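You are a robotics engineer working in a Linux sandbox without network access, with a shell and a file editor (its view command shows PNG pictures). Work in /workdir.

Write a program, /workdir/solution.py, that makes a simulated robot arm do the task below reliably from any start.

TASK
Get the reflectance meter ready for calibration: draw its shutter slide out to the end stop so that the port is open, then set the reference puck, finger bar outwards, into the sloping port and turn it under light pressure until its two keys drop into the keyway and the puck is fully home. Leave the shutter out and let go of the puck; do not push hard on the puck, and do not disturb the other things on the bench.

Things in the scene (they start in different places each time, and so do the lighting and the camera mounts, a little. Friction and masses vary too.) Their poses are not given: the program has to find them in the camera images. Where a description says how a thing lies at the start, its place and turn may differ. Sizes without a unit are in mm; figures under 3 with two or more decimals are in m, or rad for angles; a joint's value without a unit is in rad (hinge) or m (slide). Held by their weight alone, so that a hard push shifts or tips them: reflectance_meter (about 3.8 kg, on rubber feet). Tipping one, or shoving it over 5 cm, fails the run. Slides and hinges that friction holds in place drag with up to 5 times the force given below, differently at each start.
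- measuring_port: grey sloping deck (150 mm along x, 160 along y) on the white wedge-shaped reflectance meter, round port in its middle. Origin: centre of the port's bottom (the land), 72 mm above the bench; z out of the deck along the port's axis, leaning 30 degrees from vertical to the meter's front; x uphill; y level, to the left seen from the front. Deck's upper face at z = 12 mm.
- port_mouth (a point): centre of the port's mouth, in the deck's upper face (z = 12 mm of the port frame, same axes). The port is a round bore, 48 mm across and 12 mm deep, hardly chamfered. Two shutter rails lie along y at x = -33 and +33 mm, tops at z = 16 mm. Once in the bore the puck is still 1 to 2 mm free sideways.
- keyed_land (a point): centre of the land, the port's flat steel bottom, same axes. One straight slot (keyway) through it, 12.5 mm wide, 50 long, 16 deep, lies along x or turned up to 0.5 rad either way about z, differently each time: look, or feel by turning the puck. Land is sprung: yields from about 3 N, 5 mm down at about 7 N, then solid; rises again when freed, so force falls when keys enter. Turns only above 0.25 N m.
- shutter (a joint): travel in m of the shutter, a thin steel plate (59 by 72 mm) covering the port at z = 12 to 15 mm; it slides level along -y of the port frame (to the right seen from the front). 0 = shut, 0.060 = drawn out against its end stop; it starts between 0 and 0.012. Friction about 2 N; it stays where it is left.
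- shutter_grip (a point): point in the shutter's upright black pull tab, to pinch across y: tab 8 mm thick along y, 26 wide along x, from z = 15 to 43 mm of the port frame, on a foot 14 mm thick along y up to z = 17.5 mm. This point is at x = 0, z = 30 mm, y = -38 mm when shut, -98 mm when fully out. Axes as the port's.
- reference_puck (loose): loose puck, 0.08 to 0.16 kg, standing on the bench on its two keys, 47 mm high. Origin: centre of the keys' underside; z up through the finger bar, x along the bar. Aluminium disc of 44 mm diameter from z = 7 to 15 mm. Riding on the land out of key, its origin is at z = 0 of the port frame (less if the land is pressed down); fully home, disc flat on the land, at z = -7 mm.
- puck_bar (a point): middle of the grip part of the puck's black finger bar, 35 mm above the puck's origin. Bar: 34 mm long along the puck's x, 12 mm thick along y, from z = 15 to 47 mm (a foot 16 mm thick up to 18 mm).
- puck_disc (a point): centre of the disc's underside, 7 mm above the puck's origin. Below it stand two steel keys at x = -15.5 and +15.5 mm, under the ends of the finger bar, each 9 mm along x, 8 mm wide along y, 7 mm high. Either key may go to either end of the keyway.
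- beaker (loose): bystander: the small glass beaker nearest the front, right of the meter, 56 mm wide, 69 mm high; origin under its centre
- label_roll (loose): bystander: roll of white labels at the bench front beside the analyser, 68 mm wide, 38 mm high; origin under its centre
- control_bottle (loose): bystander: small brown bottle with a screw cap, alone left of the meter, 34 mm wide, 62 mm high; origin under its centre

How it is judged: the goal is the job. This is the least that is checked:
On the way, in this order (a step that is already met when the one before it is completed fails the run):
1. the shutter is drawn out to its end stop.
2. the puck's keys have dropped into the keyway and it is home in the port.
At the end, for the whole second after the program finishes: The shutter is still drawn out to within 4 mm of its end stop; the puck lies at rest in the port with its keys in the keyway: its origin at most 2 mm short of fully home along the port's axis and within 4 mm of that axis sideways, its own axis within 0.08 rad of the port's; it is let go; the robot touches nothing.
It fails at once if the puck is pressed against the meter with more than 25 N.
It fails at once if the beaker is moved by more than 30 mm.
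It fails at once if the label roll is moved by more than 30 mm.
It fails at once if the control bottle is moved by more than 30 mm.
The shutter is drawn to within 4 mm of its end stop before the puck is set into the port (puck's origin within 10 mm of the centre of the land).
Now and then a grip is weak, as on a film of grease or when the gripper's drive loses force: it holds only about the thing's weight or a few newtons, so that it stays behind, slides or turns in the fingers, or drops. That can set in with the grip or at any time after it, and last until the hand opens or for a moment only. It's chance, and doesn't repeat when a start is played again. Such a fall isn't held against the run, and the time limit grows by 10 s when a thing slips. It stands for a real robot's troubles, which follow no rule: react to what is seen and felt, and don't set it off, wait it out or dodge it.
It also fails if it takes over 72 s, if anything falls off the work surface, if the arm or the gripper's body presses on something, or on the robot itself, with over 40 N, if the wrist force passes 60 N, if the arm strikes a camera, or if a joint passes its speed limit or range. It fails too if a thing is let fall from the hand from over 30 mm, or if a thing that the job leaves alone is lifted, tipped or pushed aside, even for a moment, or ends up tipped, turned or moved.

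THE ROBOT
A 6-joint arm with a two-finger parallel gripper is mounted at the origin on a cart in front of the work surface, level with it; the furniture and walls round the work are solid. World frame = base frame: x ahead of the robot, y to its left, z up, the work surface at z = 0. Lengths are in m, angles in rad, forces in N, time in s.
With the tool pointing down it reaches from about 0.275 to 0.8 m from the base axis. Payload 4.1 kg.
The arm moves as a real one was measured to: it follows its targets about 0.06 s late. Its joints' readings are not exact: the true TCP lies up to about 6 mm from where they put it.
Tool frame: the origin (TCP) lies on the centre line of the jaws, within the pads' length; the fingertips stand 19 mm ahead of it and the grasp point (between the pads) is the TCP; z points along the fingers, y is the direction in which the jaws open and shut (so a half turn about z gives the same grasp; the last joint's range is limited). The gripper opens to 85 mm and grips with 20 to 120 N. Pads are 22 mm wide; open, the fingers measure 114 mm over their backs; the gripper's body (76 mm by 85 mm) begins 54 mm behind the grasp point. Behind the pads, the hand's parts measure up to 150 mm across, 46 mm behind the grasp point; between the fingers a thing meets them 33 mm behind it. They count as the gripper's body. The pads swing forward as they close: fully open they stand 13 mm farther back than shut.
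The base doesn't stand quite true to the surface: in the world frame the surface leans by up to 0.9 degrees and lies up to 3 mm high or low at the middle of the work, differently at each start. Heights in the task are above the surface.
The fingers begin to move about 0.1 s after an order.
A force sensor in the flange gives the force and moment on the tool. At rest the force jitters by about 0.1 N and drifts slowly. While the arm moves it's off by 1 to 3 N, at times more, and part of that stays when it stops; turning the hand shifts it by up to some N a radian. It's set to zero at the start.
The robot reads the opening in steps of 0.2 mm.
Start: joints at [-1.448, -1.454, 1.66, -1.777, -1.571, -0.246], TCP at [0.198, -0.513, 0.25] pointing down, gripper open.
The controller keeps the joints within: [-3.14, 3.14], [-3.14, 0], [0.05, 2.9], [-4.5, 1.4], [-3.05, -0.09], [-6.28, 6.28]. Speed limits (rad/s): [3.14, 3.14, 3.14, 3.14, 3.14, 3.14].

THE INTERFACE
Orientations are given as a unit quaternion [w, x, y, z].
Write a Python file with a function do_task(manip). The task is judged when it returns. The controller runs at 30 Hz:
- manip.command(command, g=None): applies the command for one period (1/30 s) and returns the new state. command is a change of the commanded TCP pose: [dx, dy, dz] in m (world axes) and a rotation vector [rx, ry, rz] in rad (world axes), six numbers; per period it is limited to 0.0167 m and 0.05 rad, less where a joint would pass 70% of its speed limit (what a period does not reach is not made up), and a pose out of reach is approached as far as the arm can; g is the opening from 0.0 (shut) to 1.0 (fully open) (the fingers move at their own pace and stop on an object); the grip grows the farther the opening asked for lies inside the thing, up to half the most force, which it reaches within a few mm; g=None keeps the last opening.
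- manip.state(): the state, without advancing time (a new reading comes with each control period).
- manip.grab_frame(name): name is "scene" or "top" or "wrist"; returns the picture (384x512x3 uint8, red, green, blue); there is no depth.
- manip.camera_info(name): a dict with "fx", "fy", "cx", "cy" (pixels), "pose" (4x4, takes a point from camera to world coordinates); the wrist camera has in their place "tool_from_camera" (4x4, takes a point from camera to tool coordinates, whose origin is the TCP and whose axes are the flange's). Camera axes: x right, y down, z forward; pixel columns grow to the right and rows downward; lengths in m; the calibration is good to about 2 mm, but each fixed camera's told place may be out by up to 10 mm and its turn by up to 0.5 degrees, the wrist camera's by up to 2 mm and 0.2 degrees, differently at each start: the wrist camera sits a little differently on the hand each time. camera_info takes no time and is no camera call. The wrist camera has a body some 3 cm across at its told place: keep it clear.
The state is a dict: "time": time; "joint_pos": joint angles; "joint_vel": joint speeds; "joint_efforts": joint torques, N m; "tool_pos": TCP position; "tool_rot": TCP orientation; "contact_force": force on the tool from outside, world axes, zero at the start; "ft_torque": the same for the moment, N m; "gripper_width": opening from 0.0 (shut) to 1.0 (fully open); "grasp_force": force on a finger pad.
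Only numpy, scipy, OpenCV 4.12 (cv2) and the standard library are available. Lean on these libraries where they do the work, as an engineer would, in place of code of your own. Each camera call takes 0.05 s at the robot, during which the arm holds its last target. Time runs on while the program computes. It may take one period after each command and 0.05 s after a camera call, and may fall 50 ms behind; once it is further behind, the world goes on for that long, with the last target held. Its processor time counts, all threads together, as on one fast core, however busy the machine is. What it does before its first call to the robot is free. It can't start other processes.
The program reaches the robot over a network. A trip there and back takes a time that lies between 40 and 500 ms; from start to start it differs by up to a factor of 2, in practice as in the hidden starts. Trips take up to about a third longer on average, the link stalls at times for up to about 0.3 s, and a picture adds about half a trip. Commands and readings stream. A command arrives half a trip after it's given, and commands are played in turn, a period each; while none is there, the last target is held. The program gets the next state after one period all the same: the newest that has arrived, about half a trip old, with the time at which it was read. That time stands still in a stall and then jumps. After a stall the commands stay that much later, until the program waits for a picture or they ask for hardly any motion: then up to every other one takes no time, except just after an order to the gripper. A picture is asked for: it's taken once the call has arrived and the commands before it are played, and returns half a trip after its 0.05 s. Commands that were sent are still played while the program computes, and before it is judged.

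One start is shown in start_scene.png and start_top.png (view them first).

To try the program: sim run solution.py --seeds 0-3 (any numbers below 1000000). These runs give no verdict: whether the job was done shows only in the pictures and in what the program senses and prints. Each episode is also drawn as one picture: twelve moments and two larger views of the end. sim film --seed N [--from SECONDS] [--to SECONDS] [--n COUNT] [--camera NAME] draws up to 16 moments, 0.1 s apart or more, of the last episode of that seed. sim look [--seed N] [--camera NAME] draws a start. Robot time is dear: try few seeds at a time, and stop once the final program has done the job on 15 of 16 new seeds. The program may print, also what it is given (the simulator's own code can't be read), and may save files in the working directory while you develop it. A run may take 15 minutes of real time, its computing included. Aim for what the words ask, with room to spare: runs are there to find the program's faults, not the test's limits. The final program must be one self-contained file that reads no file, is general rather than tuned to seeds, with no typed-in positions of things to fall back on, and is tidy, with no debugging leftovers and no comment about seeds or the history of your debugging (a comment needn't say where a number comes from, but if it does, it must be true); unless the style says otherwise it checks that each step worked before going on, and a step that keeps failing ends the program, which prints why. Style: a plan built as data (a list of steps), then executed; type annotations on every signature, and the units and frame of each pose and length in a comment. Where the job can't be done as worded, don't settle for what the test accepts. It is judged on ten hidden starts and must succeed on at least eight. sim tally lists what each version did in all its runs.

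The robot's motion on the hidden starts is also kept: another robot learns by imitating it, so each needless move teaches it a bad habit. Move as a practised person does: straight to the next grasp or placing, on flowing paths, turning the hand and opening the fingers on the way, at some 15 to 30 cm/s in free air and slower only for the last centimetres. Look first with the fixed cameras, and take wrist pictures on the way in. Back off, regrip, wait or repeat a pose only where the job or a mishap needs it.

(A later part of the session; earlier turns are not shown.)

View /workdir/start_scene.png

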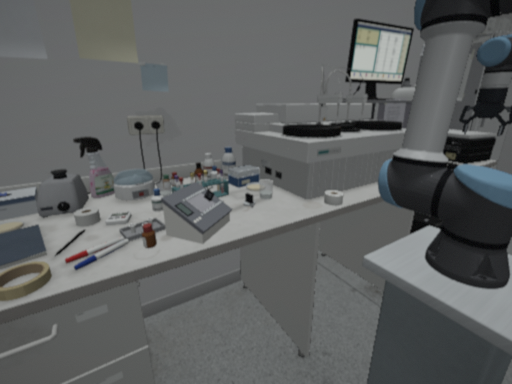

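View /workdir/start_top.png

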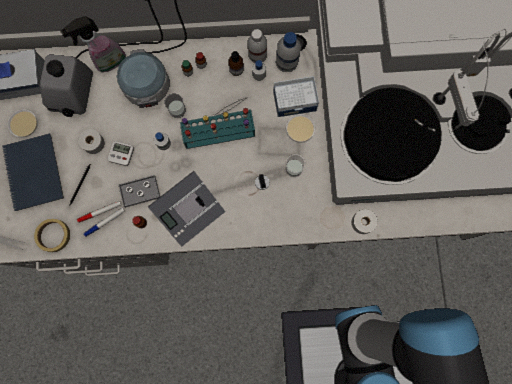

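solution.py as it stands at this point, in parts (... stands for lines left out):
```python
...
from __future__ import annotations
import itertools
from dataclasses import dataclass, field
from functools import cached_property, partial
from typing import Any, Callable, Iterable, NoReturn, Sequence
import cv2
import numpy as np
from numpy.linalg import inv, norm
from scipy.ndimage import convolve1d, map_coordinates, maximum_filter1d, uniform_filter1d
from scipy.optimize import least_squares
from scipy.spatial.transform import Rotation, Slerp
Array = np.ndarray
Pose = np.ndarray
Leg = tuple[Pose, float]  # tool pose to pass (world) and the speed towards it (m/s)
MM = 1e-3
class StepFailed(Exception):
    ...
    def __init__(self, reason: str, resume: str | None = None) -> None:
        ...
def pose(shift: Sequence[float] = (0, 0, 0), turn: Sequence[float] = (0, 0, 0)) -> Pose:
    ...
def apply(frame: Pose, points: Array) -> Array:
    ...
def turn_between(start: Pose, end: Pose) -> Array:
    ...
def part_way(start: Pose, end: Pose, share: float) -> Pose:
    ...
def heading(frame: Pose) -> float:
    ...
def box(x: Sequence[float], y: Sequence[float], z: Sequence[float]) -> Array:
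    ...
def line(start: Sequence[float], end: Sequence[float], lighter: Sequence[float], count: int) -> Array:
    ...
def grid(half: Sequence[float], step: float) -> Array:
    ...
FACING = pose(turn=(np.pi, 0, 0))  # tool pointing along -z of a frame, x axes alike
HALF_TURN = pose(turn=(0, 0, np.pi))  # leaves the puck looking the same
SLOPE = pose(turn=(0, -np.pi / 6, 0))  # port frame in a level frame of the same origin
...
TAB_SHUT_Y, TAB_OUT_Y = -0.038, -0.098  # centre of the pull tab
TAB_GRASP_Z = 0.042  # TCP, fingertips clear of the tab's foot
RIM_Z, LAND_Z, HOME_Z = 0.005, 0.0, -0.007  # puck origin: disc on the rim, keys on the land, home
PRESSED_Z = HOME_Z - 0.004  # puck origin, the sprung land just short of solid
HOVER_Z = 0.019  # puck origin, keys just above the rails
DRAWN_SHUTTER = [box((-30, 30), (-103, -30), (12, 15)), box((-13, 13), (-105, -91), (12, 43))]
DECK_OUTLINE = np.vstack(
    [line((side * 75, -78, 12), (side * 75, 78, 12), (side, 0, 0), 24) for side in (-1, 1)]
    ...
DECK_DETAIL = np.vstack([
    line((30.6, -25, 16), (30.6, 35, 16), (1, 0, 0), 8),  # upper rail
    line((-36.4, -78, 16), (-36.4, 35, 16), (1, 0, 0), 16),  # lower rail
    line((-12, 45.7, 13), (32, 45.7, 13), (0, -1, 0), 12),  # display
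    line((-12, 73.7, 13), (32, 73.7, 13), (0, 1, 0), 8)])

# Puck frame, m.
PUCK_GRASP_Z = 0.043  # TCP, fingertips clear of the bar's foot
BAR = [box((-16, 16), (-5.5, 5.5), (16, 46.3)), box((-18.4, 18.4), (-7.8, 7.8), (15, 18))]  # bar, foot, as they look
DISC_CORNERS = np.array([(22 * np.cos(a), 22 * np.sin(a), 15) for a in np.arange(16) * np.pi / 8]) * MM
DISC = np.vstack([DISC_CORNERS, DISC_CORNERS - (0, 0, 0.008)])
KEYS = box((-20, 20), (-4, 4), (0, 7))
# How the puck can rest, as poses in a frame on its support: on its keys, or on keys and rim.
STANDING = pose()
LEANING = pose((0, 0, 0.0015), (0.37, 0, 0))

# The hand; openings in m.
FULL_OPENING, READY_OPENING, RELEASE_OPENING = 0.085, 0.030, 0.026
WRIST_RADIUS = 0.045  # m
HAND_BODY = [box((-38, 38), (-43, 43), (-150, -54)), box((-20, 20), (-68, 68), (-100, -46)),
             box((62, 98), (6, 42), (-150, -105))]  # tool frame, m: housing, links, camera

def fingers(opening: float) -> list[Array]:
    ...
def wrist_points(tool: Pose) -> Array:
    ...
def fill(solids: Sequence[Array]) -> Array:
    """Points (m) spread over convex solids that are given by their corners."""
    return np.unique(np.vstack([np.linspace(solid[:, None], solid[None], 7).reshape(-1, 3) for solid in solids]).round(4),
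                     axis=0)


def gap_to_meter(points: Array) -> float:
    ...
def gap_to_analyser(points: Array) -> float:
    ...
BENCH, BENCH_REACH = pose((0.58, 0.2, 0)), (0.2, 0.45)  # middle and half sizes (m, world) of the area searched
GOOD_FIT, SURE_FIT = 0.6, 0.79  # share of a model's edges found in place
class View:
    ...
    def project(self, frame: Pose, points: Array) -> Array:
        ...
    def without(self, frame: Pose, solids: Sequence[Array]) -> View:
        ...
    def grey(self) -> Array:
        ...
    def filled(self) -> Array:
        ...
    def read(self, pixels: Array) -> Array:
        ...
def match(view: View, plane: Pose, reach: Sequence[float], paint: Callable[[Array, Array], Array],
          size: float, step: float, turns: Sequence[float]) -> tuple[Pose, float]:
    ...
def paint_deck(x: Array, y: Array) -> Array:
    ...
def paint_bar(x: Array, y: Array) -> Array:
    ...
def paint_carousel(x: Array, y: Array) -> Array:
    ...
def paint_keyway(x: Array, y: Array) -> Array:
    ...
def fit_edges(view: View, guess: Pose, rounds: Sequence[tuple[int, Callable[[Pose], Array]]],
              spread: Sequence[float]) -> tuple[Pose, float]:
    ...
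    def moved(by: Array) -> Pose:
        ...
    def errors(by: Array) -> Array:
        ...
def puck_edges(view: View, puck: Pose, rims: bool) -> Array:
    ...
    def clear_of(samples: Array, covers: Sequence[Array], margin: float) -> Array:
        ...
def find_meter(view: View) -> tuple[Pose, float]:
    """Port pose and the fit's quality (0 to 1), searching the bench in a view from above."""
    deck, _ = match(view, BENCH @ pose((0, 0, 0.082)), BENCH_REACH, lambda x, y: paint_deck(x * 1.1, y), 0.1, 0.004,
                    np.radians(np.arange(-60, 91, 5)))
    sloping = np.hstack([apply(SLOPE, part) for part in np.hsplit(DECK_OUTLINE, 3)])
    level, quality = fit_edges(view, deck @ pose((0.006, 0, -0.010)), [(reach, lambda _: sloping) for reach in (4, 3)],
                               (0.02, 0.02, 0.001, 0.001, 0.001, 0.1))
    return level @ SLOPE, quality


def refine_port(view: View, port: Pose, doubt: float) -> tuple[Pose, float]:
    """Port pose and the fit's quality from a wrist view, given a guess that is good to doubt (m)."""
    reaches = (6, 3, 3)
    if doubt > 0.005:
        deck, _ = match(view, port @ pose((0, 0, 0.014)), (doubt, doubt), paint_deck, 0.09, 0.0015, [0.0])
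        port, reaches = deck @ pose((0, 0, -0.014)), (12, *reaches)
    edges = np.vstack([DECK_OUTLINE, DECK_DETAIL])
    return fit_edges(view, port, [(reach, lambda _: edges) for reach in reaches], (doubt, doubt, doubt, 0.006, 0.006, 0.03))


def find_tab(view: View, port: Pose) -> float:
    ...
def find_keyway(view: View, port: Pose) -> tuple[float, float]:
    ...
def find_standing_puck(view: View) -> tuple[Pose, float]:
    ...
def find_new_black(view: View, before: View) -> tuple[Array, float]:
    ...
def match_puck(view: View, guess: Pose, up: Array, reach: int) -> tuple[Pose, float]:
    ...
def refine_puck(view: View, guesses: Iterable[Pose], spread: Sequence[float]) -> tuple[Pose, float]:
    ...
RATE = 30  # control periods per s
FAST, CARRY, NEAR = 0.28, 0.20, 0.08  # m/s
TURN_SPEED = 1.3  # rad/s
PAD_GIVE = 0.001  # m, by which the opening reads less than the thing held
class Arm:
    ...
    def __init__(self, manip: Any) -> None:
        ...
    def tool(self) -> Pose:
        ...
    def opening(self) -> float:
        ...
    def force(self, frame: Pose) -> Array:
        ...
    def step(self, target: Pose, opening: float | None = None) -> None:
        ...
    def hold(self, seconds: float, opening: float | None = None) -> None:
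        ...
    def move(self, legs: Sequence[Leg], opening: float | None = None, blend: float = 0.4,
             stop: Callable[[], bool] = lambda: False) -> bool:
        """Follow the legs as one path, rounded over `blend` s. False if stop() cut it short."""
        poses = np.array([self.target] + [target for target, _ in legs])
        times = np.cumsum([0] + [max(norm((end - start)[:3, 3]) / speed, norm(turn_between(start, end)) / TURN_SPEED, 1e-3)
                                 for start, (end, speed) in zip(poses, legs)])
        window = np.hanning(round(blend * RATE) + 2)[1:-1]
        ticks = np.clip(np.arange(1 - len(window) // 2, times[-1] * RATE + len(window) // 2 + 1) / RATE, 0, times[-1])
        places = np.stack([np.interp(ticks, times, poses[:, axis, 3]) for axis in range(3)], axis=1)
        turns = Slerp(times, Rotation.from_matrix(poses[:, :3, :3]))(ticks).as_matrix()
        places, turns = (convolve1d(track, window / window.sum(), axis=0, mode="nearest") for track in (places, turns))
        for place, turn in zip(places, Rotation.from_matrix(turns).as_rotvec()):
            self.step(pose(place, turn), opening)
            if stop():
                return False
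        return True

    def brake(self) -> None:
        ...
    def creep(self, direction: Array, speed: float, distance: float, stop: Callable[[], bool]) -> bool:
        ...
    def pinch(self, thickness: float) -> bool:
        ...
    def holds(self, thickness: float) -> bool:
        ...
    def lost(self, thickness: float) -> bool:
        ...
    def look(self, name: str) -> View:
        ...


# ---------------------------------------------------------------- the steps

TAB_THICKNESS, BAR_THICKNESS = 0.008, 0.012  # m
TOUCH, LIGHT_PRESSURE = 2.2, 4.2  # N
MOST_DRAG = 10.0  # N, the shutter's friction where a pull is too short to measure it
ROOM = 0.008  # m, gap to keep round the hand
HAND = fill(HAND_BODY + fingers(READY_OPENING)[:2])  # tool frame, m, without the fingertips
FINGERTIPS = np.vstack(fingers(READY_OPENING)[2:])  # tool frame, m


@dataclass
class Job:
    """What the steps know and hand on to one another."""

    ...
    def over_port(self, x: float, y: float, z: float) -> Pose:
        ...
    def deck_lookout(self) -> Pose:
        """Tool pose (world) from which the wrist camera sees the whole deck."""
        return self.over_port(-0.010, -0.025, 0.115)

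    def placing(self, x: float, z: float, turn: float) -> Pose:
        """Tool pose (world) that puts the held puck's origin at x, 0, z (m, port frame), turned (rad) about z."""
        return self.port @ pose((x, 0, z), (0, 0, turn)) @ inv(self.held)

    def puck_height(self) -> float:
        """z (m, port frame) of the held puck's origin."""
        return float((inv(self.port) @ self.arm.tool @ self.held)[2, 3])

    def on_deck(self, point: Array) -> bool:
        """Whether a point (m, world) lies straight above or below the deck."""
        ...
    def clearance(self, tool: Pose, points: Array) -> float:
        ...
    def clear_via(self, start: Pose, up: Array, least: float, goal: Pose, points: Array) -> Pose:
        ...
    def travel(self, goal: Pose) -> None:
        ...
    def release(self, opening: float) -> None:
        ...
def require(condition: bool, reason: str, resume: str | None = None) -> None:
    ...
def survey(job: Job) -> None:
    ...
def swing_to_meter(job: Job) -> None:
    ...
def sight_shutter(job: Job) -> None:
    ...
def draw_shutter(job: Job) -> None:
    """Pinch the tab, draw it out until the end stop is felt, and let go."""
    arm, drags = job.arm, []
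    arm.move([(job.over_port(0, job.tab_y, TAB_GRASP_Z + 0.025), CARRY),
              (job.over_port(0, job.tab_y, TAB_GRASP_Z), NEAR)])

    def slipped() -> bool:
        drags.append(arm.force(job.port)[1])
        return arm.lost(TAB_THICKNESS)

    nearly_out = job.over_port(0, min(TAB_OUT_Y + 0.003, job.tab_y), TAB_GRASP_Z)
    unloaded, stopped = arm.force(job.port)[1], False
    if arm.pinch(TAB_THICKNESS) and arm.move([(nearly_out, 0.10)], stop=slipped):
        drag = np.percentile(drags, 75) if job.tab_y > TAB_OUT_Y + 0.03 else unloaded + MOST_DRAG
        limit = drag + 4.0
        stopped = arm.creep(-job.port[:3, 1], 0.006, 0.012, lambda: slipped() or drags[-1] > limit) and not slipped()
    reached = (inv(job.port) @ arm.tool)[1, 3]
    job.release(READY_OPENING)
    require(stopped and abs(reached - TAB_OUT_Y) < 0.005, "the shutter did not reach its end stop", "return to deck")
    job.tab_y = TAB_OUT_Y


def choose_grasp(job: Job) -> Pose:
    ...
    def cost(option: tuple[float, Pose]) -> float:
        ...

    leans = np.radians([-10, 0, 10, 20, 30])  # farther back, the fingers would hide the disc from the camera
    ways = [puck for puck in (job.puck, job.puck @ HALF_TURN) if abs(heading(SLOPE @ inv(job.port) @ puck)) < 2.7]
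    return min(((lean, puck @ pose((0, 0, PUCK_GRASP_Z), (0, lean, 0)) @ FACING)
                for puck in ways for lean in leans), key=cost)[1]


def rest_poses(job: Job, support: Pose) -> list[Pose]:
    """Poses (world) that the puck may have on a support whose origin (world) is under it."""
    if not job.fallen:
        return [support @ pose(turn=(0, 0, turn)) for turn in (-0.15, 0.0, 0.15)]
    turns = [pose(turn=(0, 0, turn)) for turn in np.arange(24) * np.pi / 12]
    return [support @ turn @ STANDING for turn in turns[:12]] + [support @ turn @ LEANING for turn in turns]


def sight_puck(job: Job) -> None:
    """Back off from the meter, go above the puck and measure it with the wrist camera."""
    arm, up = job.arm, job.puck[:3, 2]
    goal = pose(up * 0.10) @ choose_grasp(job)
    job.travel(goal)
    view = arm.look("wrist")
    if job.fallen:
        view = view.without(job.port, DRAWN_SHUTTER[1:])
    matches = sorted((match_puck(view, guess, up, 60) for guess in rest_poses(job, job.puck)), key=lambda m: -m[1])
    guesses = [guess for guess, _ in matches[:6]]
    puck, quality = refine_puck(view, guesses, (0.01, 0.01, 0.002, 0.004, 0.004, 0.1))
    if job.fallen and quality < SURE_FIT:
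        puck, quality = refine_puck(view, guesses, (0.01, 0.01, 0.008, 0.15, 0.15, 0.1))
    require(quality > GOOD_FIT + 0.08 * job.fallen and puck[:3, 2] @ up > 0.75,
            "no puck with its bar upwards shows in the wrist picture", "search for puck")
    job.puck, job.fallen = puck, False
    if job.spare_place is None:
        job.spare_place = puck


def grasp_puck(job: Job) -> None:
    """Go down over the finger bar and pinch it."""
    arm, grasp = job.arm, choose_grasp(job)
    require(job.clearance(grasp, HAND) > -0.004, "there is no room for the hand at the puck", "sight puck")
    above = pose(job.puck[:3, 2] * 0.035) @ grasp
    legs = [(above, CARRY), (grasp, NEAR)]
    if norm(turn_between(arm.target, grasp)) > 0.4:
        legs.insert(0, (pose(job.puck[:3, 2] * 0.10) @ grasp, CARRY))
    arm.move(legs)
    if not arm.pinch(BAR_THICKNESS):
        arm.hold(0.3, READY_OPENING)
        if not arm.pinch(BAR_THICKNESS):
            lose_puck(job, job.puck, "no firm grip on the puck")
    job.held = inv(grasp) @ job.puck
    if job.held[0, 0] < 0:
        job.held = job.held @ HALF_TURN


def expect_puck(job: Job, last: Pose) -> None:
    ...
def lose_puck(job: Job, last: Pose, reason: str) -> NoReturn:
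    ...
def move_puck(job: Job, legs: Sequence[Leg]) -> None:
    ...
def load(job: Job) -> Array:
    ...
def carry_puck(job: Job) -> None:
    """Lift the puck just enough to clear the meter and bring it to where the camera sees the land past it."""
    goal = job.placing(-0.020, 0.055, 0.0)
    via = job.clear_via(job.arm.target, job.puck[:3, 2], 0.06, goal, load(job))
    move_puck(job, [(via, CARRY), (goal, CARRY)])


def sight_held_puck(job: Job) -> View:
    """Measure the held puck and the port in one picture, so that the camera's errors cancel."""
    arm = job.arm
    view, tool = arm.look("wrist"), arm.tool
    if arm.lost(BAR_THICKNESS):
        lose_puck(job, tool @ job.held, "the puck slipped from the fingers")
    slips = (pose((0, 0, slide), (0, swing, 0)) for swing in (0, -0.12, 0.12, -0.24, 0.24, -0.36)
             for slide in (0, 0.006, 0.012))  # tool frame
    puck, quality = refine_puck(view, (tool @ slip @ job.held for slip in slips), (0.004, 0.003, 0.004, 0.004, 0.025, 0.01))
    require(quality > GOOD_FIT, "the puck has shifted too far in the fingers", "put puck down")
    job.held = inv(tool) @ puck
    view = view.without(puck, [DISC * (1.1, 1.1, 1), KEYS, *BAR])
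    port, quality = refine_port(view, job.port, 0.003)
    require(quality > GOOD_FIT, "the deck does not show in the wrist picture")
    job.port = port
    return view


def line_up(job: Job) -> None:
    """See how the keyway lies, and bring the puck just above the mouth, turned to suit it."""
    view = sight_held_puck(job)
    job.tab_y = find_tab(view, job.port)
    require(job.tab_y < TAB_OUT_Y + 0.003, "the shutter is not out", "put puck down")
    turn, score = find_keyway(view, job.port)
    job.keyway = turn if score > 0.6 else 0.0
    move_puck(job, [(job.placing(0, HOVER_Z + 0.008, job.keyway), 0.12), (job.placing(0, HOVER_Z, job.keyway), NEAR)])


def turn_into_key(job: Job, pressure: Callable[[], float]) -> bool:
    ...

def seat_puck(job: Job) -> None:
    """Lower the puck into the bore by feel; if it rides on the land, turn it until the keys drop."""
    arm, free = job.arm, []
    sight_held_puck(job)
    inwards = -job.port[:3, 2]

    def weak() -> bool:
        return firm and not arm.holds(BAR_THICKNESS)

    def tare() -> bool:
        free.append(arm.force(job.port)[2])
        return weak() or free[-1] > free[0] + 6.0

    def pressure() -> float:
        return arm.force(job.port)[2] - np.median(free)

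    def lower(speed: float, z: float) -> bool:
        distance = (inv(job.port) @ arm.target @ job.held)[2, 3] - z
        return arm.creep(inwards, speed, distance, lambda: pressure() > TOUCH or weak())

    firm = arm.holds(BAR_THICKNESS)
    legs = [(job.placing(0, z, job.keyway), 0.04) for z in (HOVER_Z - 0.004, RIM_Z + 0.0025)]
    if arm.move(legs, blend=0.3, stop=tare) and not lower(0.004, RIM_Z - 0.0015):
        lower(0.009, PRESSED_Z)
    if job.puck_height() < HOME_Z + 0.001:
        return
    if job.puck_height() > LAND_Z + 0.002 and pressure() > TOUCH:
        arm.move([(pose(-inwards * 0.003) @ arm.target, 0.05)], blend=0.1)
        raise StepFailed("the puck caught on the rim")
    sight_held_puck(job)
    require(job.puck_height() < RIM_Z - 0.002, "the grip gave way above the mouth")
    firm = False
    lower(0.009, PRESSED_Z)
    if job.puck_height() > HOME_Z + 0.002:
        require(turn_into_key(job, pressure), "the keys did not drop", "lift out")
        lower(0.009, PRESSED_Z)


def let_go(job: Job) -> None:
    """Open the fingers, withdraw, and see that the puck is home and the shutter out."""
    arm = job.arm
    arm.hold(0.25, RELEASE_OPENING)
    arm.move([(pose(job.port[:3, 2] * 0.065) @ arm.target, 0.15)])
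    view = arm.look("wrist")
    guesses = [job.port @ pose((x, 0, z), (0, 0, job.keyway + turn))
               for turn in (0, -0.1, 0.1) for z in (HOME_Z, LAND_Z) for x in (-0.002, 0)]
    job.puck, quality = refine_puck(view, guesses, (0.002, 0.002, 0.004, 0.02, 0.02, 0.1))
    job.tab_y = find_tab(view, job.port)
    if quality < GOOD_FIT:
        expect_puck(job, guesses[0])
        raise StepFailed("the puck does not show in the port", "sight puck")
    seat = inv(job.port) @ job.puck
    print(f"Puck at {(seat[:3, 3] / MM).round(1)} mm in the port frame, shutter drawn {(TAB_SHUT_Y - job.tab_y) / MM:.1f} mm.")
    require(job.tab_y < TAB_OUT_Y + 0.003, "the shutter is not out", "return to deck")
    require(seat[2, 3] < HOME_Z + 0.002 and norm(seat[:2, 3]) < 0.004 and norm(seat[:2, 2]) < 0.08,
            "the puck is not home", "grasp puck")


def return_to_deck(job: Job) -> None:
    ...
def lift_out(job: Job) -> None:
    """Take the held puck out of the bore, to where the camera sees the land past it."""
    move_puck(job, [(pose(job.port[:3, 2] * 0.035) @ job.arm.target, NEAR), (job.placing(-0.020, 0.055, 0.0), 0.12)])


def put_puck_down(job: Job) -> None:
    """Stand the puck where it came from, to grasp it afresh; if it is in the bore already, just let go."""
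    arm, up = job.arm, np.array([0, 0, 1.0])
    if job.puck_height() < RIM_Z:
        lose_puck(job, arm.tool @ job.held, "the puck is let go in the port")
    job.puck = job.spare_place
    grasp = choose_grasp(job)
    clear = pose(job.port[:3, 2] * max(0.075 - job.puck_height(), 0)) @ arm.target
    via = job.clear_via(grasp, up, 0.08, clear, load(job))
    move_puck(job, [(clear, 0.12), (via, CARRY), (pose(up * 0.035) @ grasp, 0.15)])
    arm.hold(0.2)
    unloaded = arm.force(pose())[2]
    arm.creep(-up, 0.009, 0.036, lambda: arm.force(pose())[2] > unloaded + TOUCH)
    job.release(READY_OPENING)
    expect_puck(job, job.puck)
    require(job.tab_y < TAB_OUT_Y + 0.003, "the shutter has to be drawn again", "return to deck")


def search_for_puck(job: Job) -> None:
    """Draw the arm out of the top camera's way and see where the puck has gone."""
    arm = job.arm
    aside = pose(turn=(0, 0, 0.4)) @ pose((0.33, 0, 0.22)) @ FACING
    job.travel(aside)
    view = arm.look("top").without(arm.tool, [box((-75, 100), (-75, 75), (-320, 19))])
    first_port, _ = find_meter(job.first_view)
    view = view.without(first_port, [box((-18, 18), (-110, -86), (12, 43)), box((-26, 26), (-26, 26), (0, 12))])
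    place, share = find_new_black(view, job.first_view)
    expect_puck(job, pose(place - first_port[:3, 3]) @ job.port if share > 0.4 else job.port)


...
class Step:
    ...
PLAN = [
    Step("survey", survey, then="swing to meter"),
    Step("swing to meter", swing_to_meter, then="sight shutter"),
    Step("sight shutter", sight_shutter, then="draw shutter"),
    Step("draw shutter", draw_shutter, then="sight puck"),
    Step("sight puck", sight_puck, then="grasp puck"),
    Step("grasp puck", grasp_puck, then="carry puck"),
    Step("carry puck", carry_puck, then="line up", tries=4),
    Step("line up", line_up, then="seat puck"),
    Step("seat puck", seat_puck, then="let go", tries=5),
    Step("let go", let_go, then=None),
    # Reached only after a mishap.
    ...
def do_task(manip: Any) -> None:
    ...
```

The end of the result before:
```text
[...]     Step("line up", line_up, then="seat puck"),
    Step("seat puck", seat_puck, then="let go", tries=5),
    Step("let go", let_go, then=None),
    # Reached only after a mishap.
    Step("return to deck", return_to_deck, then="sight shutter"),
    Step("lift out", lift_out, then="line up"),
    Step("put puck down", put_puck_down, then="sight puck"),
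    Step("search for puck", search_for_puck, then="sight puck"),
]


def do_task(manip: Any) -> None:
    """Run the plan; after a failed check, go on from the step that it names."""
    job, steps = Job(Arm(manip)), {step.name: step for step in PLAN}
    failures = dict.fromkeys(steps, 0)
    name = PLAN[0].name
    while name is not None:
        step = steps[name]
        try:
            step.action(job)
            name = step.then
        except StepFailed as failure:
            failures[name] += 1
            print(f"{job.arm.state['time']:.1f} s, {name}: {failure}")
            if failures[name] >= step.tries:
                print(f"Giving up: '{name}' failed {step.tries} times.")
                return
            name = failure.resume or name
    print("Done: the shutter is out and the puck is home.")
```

```bash
cd /workdir; python - <<'E'
s=open('solution.py').read()
def r(a,b):
    global s
    assert s.count(a)==1,(a,s.count(a)); s=s.replace(a,b)
r('''    return np.unique(np.vstack([np.linspace(solid[:, None], solid[None], 7).reshape(-1, 3) for solid in solids]).round(4),
                     axis=0)''','''    chords = [np.linspace(solid[:, None], solid[None], 7).reshape(-1, 3) for solid in solids]
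    return np.unique(np.vstack(chords).round(4), axis=0)''')
r('''    level, quality = fit_edges(view, deck @ pose((0.006, 0, -0.010)), [(reach, lambda _: sloping) for reach in (4, 3)],
                               (0.02''','''    land = deck @ pose((0.006, 0, -0.010))  # m, level frame: from the deck's middle to the land's
    level, quality = fit_edges(view, land, [(reach, lambda _: sloping) for reach in (4, 3)],
                               (0.02''')
r('''    return fit_edges(view, port, [(reach, lambda _: edges) for reach in reaches], (doubt, doubt, doubt, 0.006, 0.006, 0.03))''','''    rounds = [(reach, lambda _: edges) for reach in reaches]
    return fit_edges(view, port, rounds, (doubt, doubt, doubt, 0.006, 0.006, 0.03))''')
r('''        times = np.cumsum([0] + [max(norm((end - start)[:3, 3]) / speed, norm(turn_between(start, end)) / TURN_SPEED, 1e-3)
                                 for start, (end, speed) in zip(poses, legs)])''','''        spans = [max(norm((end - start)[:3, 3]) / speed, norm(turn_between(start, end)) / TURN_SPEED, 1e-3)
                 for start, (end, speed) in zip(poses, legs)]
        times = np.cumsum([0, *spans])''')
r('''             for slide in (0, 0.006, 0.012))  # tool frame
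    puck, quality = refine_puck(view, (tool @ slip @ job.held for slip in slips), (0.004, 0.003, 0.004, 0.004, 0.025, 0.01))''','''             for slide in (0, 0.006, 0.012))  # m and rad, tool frame
    guesses = (tool @ slip @ job.held for slip in slips)
    puck, quality = refine_puck(view, guesses, (0.004, 0.003, 0.004, 0.004, 0.025, 0.01))''')
r('''    seat = inv(job.port) @ job.puck
    print(f"Puck at {(seat[:3, 3] / MM).round(1)} mm in the port frame, shutter drawn {(TAB_SHUT_Y - job.tab_y) / MM:.1f} mm.")
''','''    seat = inv(job.port) @ job.puck  # port frame, m
    print(f"Seen: puck at {(seat[:3, 3] / MM).round(1)} mm in the port frame, "
          f"shutter drawn {(TAB_SHUT_Y - job.tab_y) / MM:.1f} mm.")
''')
r('''def rest_poses(job: Job, support: Pose) -> list[Pose]:
    """Poses (world) that the puck may have on a support whose origin (world) is under it."""
''','''def rest_poses(job: Job) -> list[Pose]:
    """Poses (world) that the puck may have at the place where it is expected."""
''')
r("[support @ pose(turn=(0, 0, turn)) for turn in (-0.15","[job.puck @ pose(turn=(0, 0, turn)) for turn in (-0.15")
r("[support @ turn @ STANDING for turn in turns[:12]] + [support @ turn @ LEANING for turn in turns]","[job.puck @ turn for turn in turns[:12]] + [job.puck @ turn @ LEANING for turn in turns]")
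r("rest_poses(job, job.puck)","rest_poses(job)")
r('''# How the puck can rest, as poses in a frame on its support: on its keys, or on keys and rim.
STANDING = pose()
LEANING = pose((0, 0, 0.0015), (0.37, 0, 0))
''','''LEANING = pose((0, 0, 0.0015), (0.37, 0, 0))  # tipped onto its rim, in the frame it has when standing
''')
r('''    goal = pose(up * 0.10) @ choose_grasp(job)
    job.travel(goal)
''','''    job.travel(pose(up * LOOK_HEIGHT) @ choose_grasp(job))
''')
r("pose(job.puck[:3, 2] * 0.10) @ grasp","pose(job.puck[:3, 2] * LOOK_HEIGHT) @ grasp")
r("ROOM = 0.008  # m, gap to keep round the hand\n","ROOM = 0.008  # m, gap to keep round the hand\nLOOK_HEIGHT = 0.10  # m above the grasp, along the puck's z, for its wrist picture\n")
r("    above = pose(job.puck[:3, 2] * 0.035) @ grasp\n","    above = pose(job.puck[:3, 2] * 0.035) @ grasp  # world; the fingertips just over the bar\n")
r("    job.held = inv(grasp) @ job.puck\n    if job.held[0, 0] < 0:\n","    job.held = inv(grasp) @ job.puck\n    if job.held[0, 0] < 0:  # of the bar's two ends, +x is the one on the camera's side\n")
r("job.tab_y), TAB_GRASP_Z)\n    unloaded","job.tab_y), TAB_GRASP_Z)  # world\n    unloaded")
r("        limit = drag + 4.0\n","        limit = drag + 4.0  # N along the port's y\n")
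s=s.replace("job.placing(-0.020, 0.055, 0.0)","job.land_lookout()")
r('''    def puck_height(self)''','''    def land_lookout(self) -> Pose:
        """Tool pose (world) from which the wrist camera sees the land past the held puck."""
        return self.placing(-0.020, 0.055, 0.0)

    def puck_height(self)''')
r("    aside = pose(turn=(0, 0, 0.4)) @ pose((0.33, 0, 0.22)) @ FACING\n","    aside = pose(turn=(0, 0, 0.4)) @ pose((0.33, 0, 0.22)) @ FACING  # m, world: drawn in towards the base\n")
r('''    view = arm.look("top").without(arm.tool, [box((-75, 100), (-75, 75), (-320, 19))])
    first_port, _ = find_meter(job.first_view)
    view = view.without(first_port, [box((-18, 18), (-110, -86), (12, 43)), box((-26, 26), (-26, 26), (0, 12))])
''','''    view = arm.look("top").without(arm.tool, [box((-75, 100), (-75, 75), (-320, 19))])  # mm, tool frame: hand, wrist
    first_port, _ = find_meter(job.first_view)  # world, as the top camera has it
    tab, bore = box((-18, 18), (-110, -86), (12, 43)), box((-26, 26), (-26, 26), (0, 12))  # mm, port frame
    view = view.without(first_port, [tab, bore])
''')
r("0)) @ arm.target\n    via = job.clear_via(grasp","0)) @ arm.target  # world, above the tab\n    via = job.clear_via(grasp")
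r('''    def weak() -> bool:
''','''    def weak() -> bool:
        """Whether a grip that was firm has given way."""
''')
r('''    def tare() -> bool:
''','''    def tare() -> bool:
        """Note the force (N) in free air; True if the approach has to stop."""
''')
r('''    def pressure() -> float:
''','''    def pressure() -> float:
        """Force (N) with which the puck bears on the meter, along the port's z."""
''')
r('''    def lower(speed: float, z: float) -> bool:
''','''    def lower(speed: float, z: float) -> bool:
        """Creep (m/s) until the puck's origin is at z (m, port frame); True if a touch or slip came first."""
''')
r('''    sight_held_puck(job)
    require(job.puck_height() < RIM_Z - 0.002''','''    sight_held_puck(job)  # stopped short: on the land out of key, or slid in the fingers
    require(job.puck_height() < RIM_Z - 0.002''')
open('solution.py','w').write(s)
E
awk 'length>120{print FILENAME": "FNR}' solution.py; sed -n 308,612p solution.py
```

```text


def find_meter(view: View) -> tuple[Pose, float]:
    """Port pose and the fit's quality (0 to 1), searching the bench in a view from above."""
    deck, _ = match(view, BENCH @ pose((0, 0, 0.082)), BENCH_REACH, lambda x, y: paint_deck(x * 1.1, y), 0.1, 0.004,
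                    np.radians(np.arange(-60, 91, 5)))
    sloping = np.hstack([apply(SLOPE, part) for part in np.hsplit(DECK_OUTLINE, 3)])
    land = deck @ pose((0.006, 0, -0.010))  # m, level frame: from the deck's middle to the land's
    level, quality = fit_edges(view, land, [(reach, lambda _: sloping) for reach in (4, 3)],
                               (0.02, 0.02, 0.001, 0.001, 0.001, 0.1))
    return level @ SLOPE, quality


def refine_port(view: View, port: Pose, doubt: float) -> tuple[Pose, float]:
    """Port pose and the fit's quality from a wrist view, given a guess that is good to doubt (m)."""
    reaches = (6, 3, 3)
    if doubt > 0.005:
        deck, _ = match(view, port @ pose((0, 0, 0.014)), (doubt, doubt), paint_deck, 0.09, 0.0015, [0.0])
        port, reaches = deck @ pose((0, 0, -0.014)), (12, *reaches)
    edges = np.vstack([DECK_OUTLINE, DECK_DETAIL])
    rounds = [(reach, lambda _: edges) for reach in reaches]
    return fit_edges(view, port, rounds, (doubt, doubt, doubt, 0.006, 0.006, 0.03))


def find_tab(view: View, port: Pose) -> float:
    """y (m, port frame) of the pull tab: the darkest stretch along the upper end of its foot."""
    step, foot = 0.0005, 0.014
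    strip = grid((0.001, 0.045), step) + (0.0115, (TAB_SHUT_Y + TAB_OUT_Y) / 2, 0.0175)
    shade = np.nan_to_num(view.read(view.project(port, strip)), nan=255).mean(axis=0)
    shade = uniform_filter1d(np.minimum(shade, shade.min() + 35), round(foot / step))
    return float(strip[0, shade.argmin(), 1])


def find_keyway(view: View, port: Pose) -> tuple[float, float]:
    """Turn (rad) of the keyway about the port's axis, and the correlation."""
    slot, score = match(view, port, (0.001, 0.002), paint_keyway, 0.013, 0.0005, np.arange(-0.6, 0.61, 0.02))
    return heading(inv(port) @ slot), score


def find_standing_puck(view: View) -> tuple[Pose, float]:
    """Rough pose of the upright puck and the correlation, searching the bench in a view from above."""
    middle = pose((0, 0, 0.033))
    bar, score = match(view, BENCH @ middle, BENCH_REACH, paint_bar, 0.03, 0.002, np.arange(18) * np.pi / 18)
    return bar @ inv(middle), score


def find_new_black(view: View, before: View) -> tuple[Array, float]:
    """Place (m, world, at the bar's height) that darkened most between two top views, and by what share."""
    plane, step = BENCH @ pose((0, 0, 0.025)), 0.002
    area = grid(BENCH_REACH, step)
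    now, then = (picture.read(picture.project(plane, area)) + 10 for picture in (view, before))
    ratio = now / np.nan_to_num(then, nan=np.nanmedian(then))
    darkening = cv2.blur(np.nan_to_num(1 - ratio / np.nanmedian(ratio)).clip(0, 1), (9, 9))
    _, share, _, (j, i) = cv2.minMaxLoc(darkening)
    return apply(plane, area[i, j]), share


def match_puck(view: View, guess: Pose, up: Array, reach: int) -> tuple[Pose, float]:
    """Slide a puck over its support (normal `up`, world) by +-reach pixels to suit the view; pose and correlation."""
    middle, half = np.array([0, 0, 0.025]), 64
    centre = view.project(guess, middle)
    template = np.full((2 * half + 1, 2 * half + 1), 0.7, np.float32)
    for solid, shade in zip([DISC, *BAR], (0.8, 0.1, 0.1)):
        outline = (view.project(guess, solid) - centre + half).round().astype(np.int32)
        cv2.fillConvexPoly(template, cv2.convexHull(outline), shade)
    size = 2 * (half + reach) + 1
    scores = cv2.matchTemplate(cv2.getRectSubPix(view.filled, (size, size), centre), template, cv2.TM_CCOEFF_NORMED)
    _, score, _, corner = cv2.minMaxLoc(scores)
    ray = view.camera[:3, :3] @ inv(view.lens) @ np.r_[centre + corner - reach, 1]
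    sight = apply(guess, middle) - view.camera[:3, 3]
    return pose(ray * (sight @ up) / (ray @ up) - sight) @ guess, score


def refine_puck(view: View, guesses: Iterable[Pose], spread: Sequence[float]) -> tuple[Pose, float]:
    """Best fit of the puck from guesses, likeliest first, stopping at a sure one; spread as in fit_edges."""
    bar, whole = partial(puck_edges, view, rims=False), partial(puck_edges, view, rims=True)
    rounds = [(12, bar), (6, bar), (4, whole), (3, whole), (3, whole)]  # from afar the two rims get mixed up
    fits = []
    for rank, guess in enumerate(guesses):
        puck, quality = fit_edges(view, guess, rounds, spread)
        fits.append((puck, quality - 0.01 * rank))  # a less likely guess has to fit better
        if quality > SURE_FIT:
            break
    return max(fits, key=lambda fit: fit[1])


# ---------------------------------------------------------------- moving

RATE = 30  # control periods per s
FAST, CARRY, NEAR = 0.28, 0.20, 0.08  # m/s
TURN_SPEED = 1.3  # rad/s
PAD_GIVE = 0.001  # m, by which the opening reads less than the thing held


class Arm:
    """Streams tool poses to the robot and keeps its newest readings."""

    def __init__(self, manip: Any) -> None:
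        self.manip = manip
        self.state = manip.state()
        self.target = self.tool  # commanded tool pose, world
        self.stride = np.zeros(3)  # last commanded shift, m, world
        self.fresh = True  # False while the link is stalled

    @property
    def tool(self) -> Pose:
        """Measured tool pose, world."""
        return pose(self.state["tool_pos"], Rotation.from_quat(self.state["tool_rot"], scalar_first=True).as_rotvec())

    @property
    def opening(self) -> float:
        """Measured opening of the fingers, m."""
        return self.state["gripper_width"] * FULL_OPENING

    def force(self, frame: Pose) -> Array:
        """Force (N) on the tool along a frame's axes, with the sensor's offset in it."""
        return frame[:3, :3].T @ self.state["contact_force"]

    def step(self, target: Pose, opening: float | None = None) -> None:
        """Command a tool pose (world) and perhaps an opening (m) for one period."""
        change = np.r_[target[:3, 3] - self.target[:3, 3], turn_between(self.target, target)]
        before = self.state["time"]
        self.state = self.manip.command(change, None if opening is None else opening / FULL_OPENING)
        self.target, self.stride, self.fresh = target, change[:3], self.state["time"] > before

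    def hold(self, seconds: float, opening: float | None = None) -> None:
        """Stay in place, perhaps ordering an opening (m)."""
        for _ in range(round(seconds * RATE)):
            self.step(self.target, opening)

    def move(self, legs: Sequence[Leg], opening: float | None = None, blend: float = 0.4,
             stop: Callable[[], bool] = lambda: False) -> bool:
        """Follow the legs as one path, rounded over `blend` s. False if stop() cut it short."""
        poses = np.array([self.target] + [target for target, _ in legs])
        spans = [max(norm((end - start)[:3, 3]) / speed, norm(turn_between(start, end)) / TURN_SPEED, 1e-3)
                 for start, (end, speed) in zip(poses, legs)]
        times = np.cumsum([0, *spans])
        window = np.hanning(round(blend * RATE) + 2)[1:-1]
        ticks = np.clip(np.arange(1 - len(window) // 2, times[-1] * RATE + len(window) // 2 + 1) / RATE, 0, times[-1])
        places = np.stack([np.interp(ticks, times, poses[:, axis, 3]) for axis in range(3)], axis=1)
        turns = Slerp(times, Rotation.from_matrix(poses[:, :3, :3]))(ticks).as_matrix()
        places, turns = (convolve1d(track, window / window.sum(), axis=0, mode="nearest") for track in (places, turns))
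        for place, turn in zip(places, Rotation.from_matrix(turns).as_rotvec()):
            self.step(pose(place, turn), opening)
            if stop():
                return False
        return True

    def brake(self) -> None:
        """Run out smoothly after a move was cut short."""
        for _ in range(4):
            self.step(pose(self.stride / 2) @ self.target)

    def creep(self, direction: Array, speed: float, distance: float, stop: Callable[[], bool]) -> bool:
        """Advance along a world direction, pausing while no readings arrive. True if stop() came first."""
        while distance > 0:
            if stop():
                return True
            advance = speed / RATE * self.fresh
            self.step(pose(direction * advance) @ self.target)
            distance -= advance
        return stop()

    def pinch(self, thickness: float) -> bool:
        """Close the fingers. True once they hold something of about that thickness (m) firmly."""
        for _ in range(round(1.2 * RATE)):
            self.step(self.target, 0.0)
            if self.holds(thickness):
                return True
        return False

    def holds(self, thickness: float) -> bool:
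        """Whether the fingers press firmly on something of about that thickness (m)."""
        return self.state["grasp_force"] > 30 and not self.lost(thickness)

    def lost(self, thickness: float) -> bool:
        """Whether the fingers have left a thing of that thickness (m), by closing or by giving way."""
        return abs(self.opening + PAD_GIVE - thickness) > 0.004

    def look(self, name: str) -> View:
        """Take a picture, once the commands given so far have been played."""
        image, info = self.manip.grab_frame(name), self.manip.camera_info(name)
        self.state = self.manip.state()
        if norm((self.tool - self.target)[:3, 3]) > 0.002 or norm(turn_between(self.tool, self.target)) > 0.015:
            self.target = self.tool  # what the controller clips from a command is never made up
        lens = np.array([[info["fx"], 0, info["cx"]], [0, info["fy"], info["cy"]], [0, 0, 1]])
        clear = np.zeros(image.shape[:2], np.uint8)
        if name != "wrist":
            return View(image, lens, np.asarray(info["pose"]), clear)
        return View(image, lens, self.tool @ info["tool_from_camera"], clear).without(self.tool, fingers(self.opening))


# ---------------------------------------------------------------- the steps

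TAB_THICKNESS, BAR_THICKNESS = 0.008, 0.012  # m
TOUCH, LIGHT_PRESSURE = 2.2, 4.2  # N
MOST_DRAG = 10.0  # N, the shutter's friction where a pull is too short to measure it
ROOM = 0.008  # m, gap to keep round the hand
LOOK_HEIGHT = 0.10  # m above the grasp, along the puck's z, for its wrist picture
HAND = fill(HAND_BODY + fingers(READY_OPENING)[:2])  # tool frame, m, without the fingertips
FINGERTIPS = np.vstack(fingers(READY_OPENING)[2:])  # tool frame, m


@dataclass
class Job:
    """What the steps know and hand on to one another."""

    arm: Arm
    first_view: View | None = None  # from the top camera, the puck's place hidden
    port: Pose = field(default_factory=pose)  # world
    analyser: Pose = field(default_factory=pose)  # world, on the bench under its carousel
    puck: Pose = field(default_factory=pose)  # world, where it last rested
    fallen: bool = False  # the puck may lie any way near job.puck
    held: Pose = field(default_factory=pose)  # puck in the tool frame
    spare_place: Pose | None = None  # world, where the puck first stood
    just_let_go: bool = False  # the open fingers still stand round a thing
    tab_y: float = TAB_SHUT_Y  # m, port frame
    keyway: float = 0.0  # rad about the port's z

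    def over_port(self, x: float, y: float, z: float) -> Pose:
        """Tool pose (world) facing the deck, with the TCP at x, y, z (m, port frame)."""
        return self.port @ pose((x, y, z)) @ FACING

    def deck_lookout(self) -> Pose:
        """Tool pose (world) from which the wrist camera sees the whole deck."""
        return self.over_port(-0.010, -0.025, 0.115)

    def placing(self, x: float, z: float, turn: float) -> Pose:
        """Tool pose (world) that puts the held puck's origin at x, 0, z (m, port frame), turned (rad) about z."""
        return self.port @ pose((x, 0, z), (0, 0, turn)) @ inv(self.held)

    def land_lookout(self) -> Pose:
        """Tool pose (world) from which the wrist camera sees the land past the held puck."""
        return self.placing(-0.020, 0.055, 0.0)

    def puck_height(self) -> float:
        """z (m, port frame) of the held puck's origin."""
        return float((inv(self.port) @ self.arm.tool @ self.held)[2, 3])

    def on_deck(self, point: Array) -> bool:
        """Whether a point (m, world) lies straight above or below the deck."""
        x, y, _ = apply(SLOPE @ inv(self.port), point)
        return abs(x + 0.006) < 0.065 and abs(y) < 0.080

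    def clearance(self, tool: Pose, points: Array) -> float:
        """Least gap (m) from the wrist and from points (m, tool frame) to the meter and the analyser."""
        return min(gap_to_meter(apply(inv(self.port) @ tool, points)),
                   gap_to_analyser(apply(inv(self.analyser) @ tool, points)) - 0.005,
                   gap_to_analyser(apply(inv(self.analyser), wrist_points(tool))) - WRIST_RADIUS)

    def clear_via(self, start: Pose, up: Array, least: float, goal: Pose, points: Array) -> Pose:
        """Lowest tool pose along `up` from start (world), at `least` m or more, with a free way to the goal."""
        vias = [pose(up * lift) @ start for lift in least + np.arange(7) * 0.02]
        shares = np.linspace(0.1, 0.9, 9)
        wanted = np.minimum(1.5 * ROOM, 0.05 * np.minimum(shares, 1 - shares))  # m, less near the ends
        for via in vias:
            if all(self.clearance(part_way(via, goal, share), points) > gap for share, gap in zip(shares, wanted)):
                return via
        return vias[-1]

    def travel(self, goal: Pose) -> None:
        """Take the empty hand to a pose (world), first drawing it back off whatever it has let go."""
        start, points = self.arm.target, np.vstack([HAND, FINGERTIPS])
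        via = self.clear_via(start, -start[:3, 2], 0.045 if self.just_let_go else 0.0, goal, points)
        self.arm.move([(via, 0.15), (goal, FAST)], READY_OPENING)
        self.just_let_go = False

    def release(self, opening: float) -> None:
        """Open the fingers (m) and give them time to part."""
        self.arm.hold(0.23, opening)
        self.just_let_go = True


def require(condition: bool, reason: str, resume: str | None = None) -> None:
    """Fail the step unless the condition holds."""
    if not condition:
        raise StepFailed(reason, resume)


def survey(job: Job) -> None:
    """Find the meter, the puck and the analyser with the top camera."""
    view = job.arm.look("top")
    job.port, quality = find_meter(view)
    require(quality > GOOD_FIT, "the meter is not to be seen")
    job.puck, score = find_standing_puck(view.without(job.port, [box((-75, 75), (-80, 80), (12, 13))]))
    require(score > 0.8, "the puck is not to be seen")
    top = pose((0, 0, 0.26))
    carousel, score = match(view, BENCH @ top, BENCH_REACH, paint_carousel, 0.135, 0.004, [0.0])
    require(score > 0.7, "the analyser is not to be seen")
    job.analyser = carousel @ inv(top)
    job.first_view = view.without(job.puck, [box((-26, 26), (-26, 26), (0, 47))])


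def swing_to_meter(job: Job) -> None:
    """Swing round the base, on the robot's side of the bench, to where the wrist camera sees the deck."""
    start, goal = job.arm.target, job.deck_lookout()
    bearings = np.linspace(np.arctan2(start[1, 3], start[0, 3]), np.arctan2(goal[1, 3], goal[0, 3]), 4)[1:3]
    radius, height = 0.39, 0.25  # m from the base axis and above the bench
    legs = [(pose(turn=(0, 0, bearing)) @ pose((radius, 0, height)) @ FACING, FAST) for bearing in bearings]
    job.arm.move([*legs, (goal, FAST)], READY_OPENING, blend=0.7)


def sight_shutter(job: Job) -> None:
    """Measure the port and the pull tab with the wrist camera."""
    view = job.arm.look("wrist")
```

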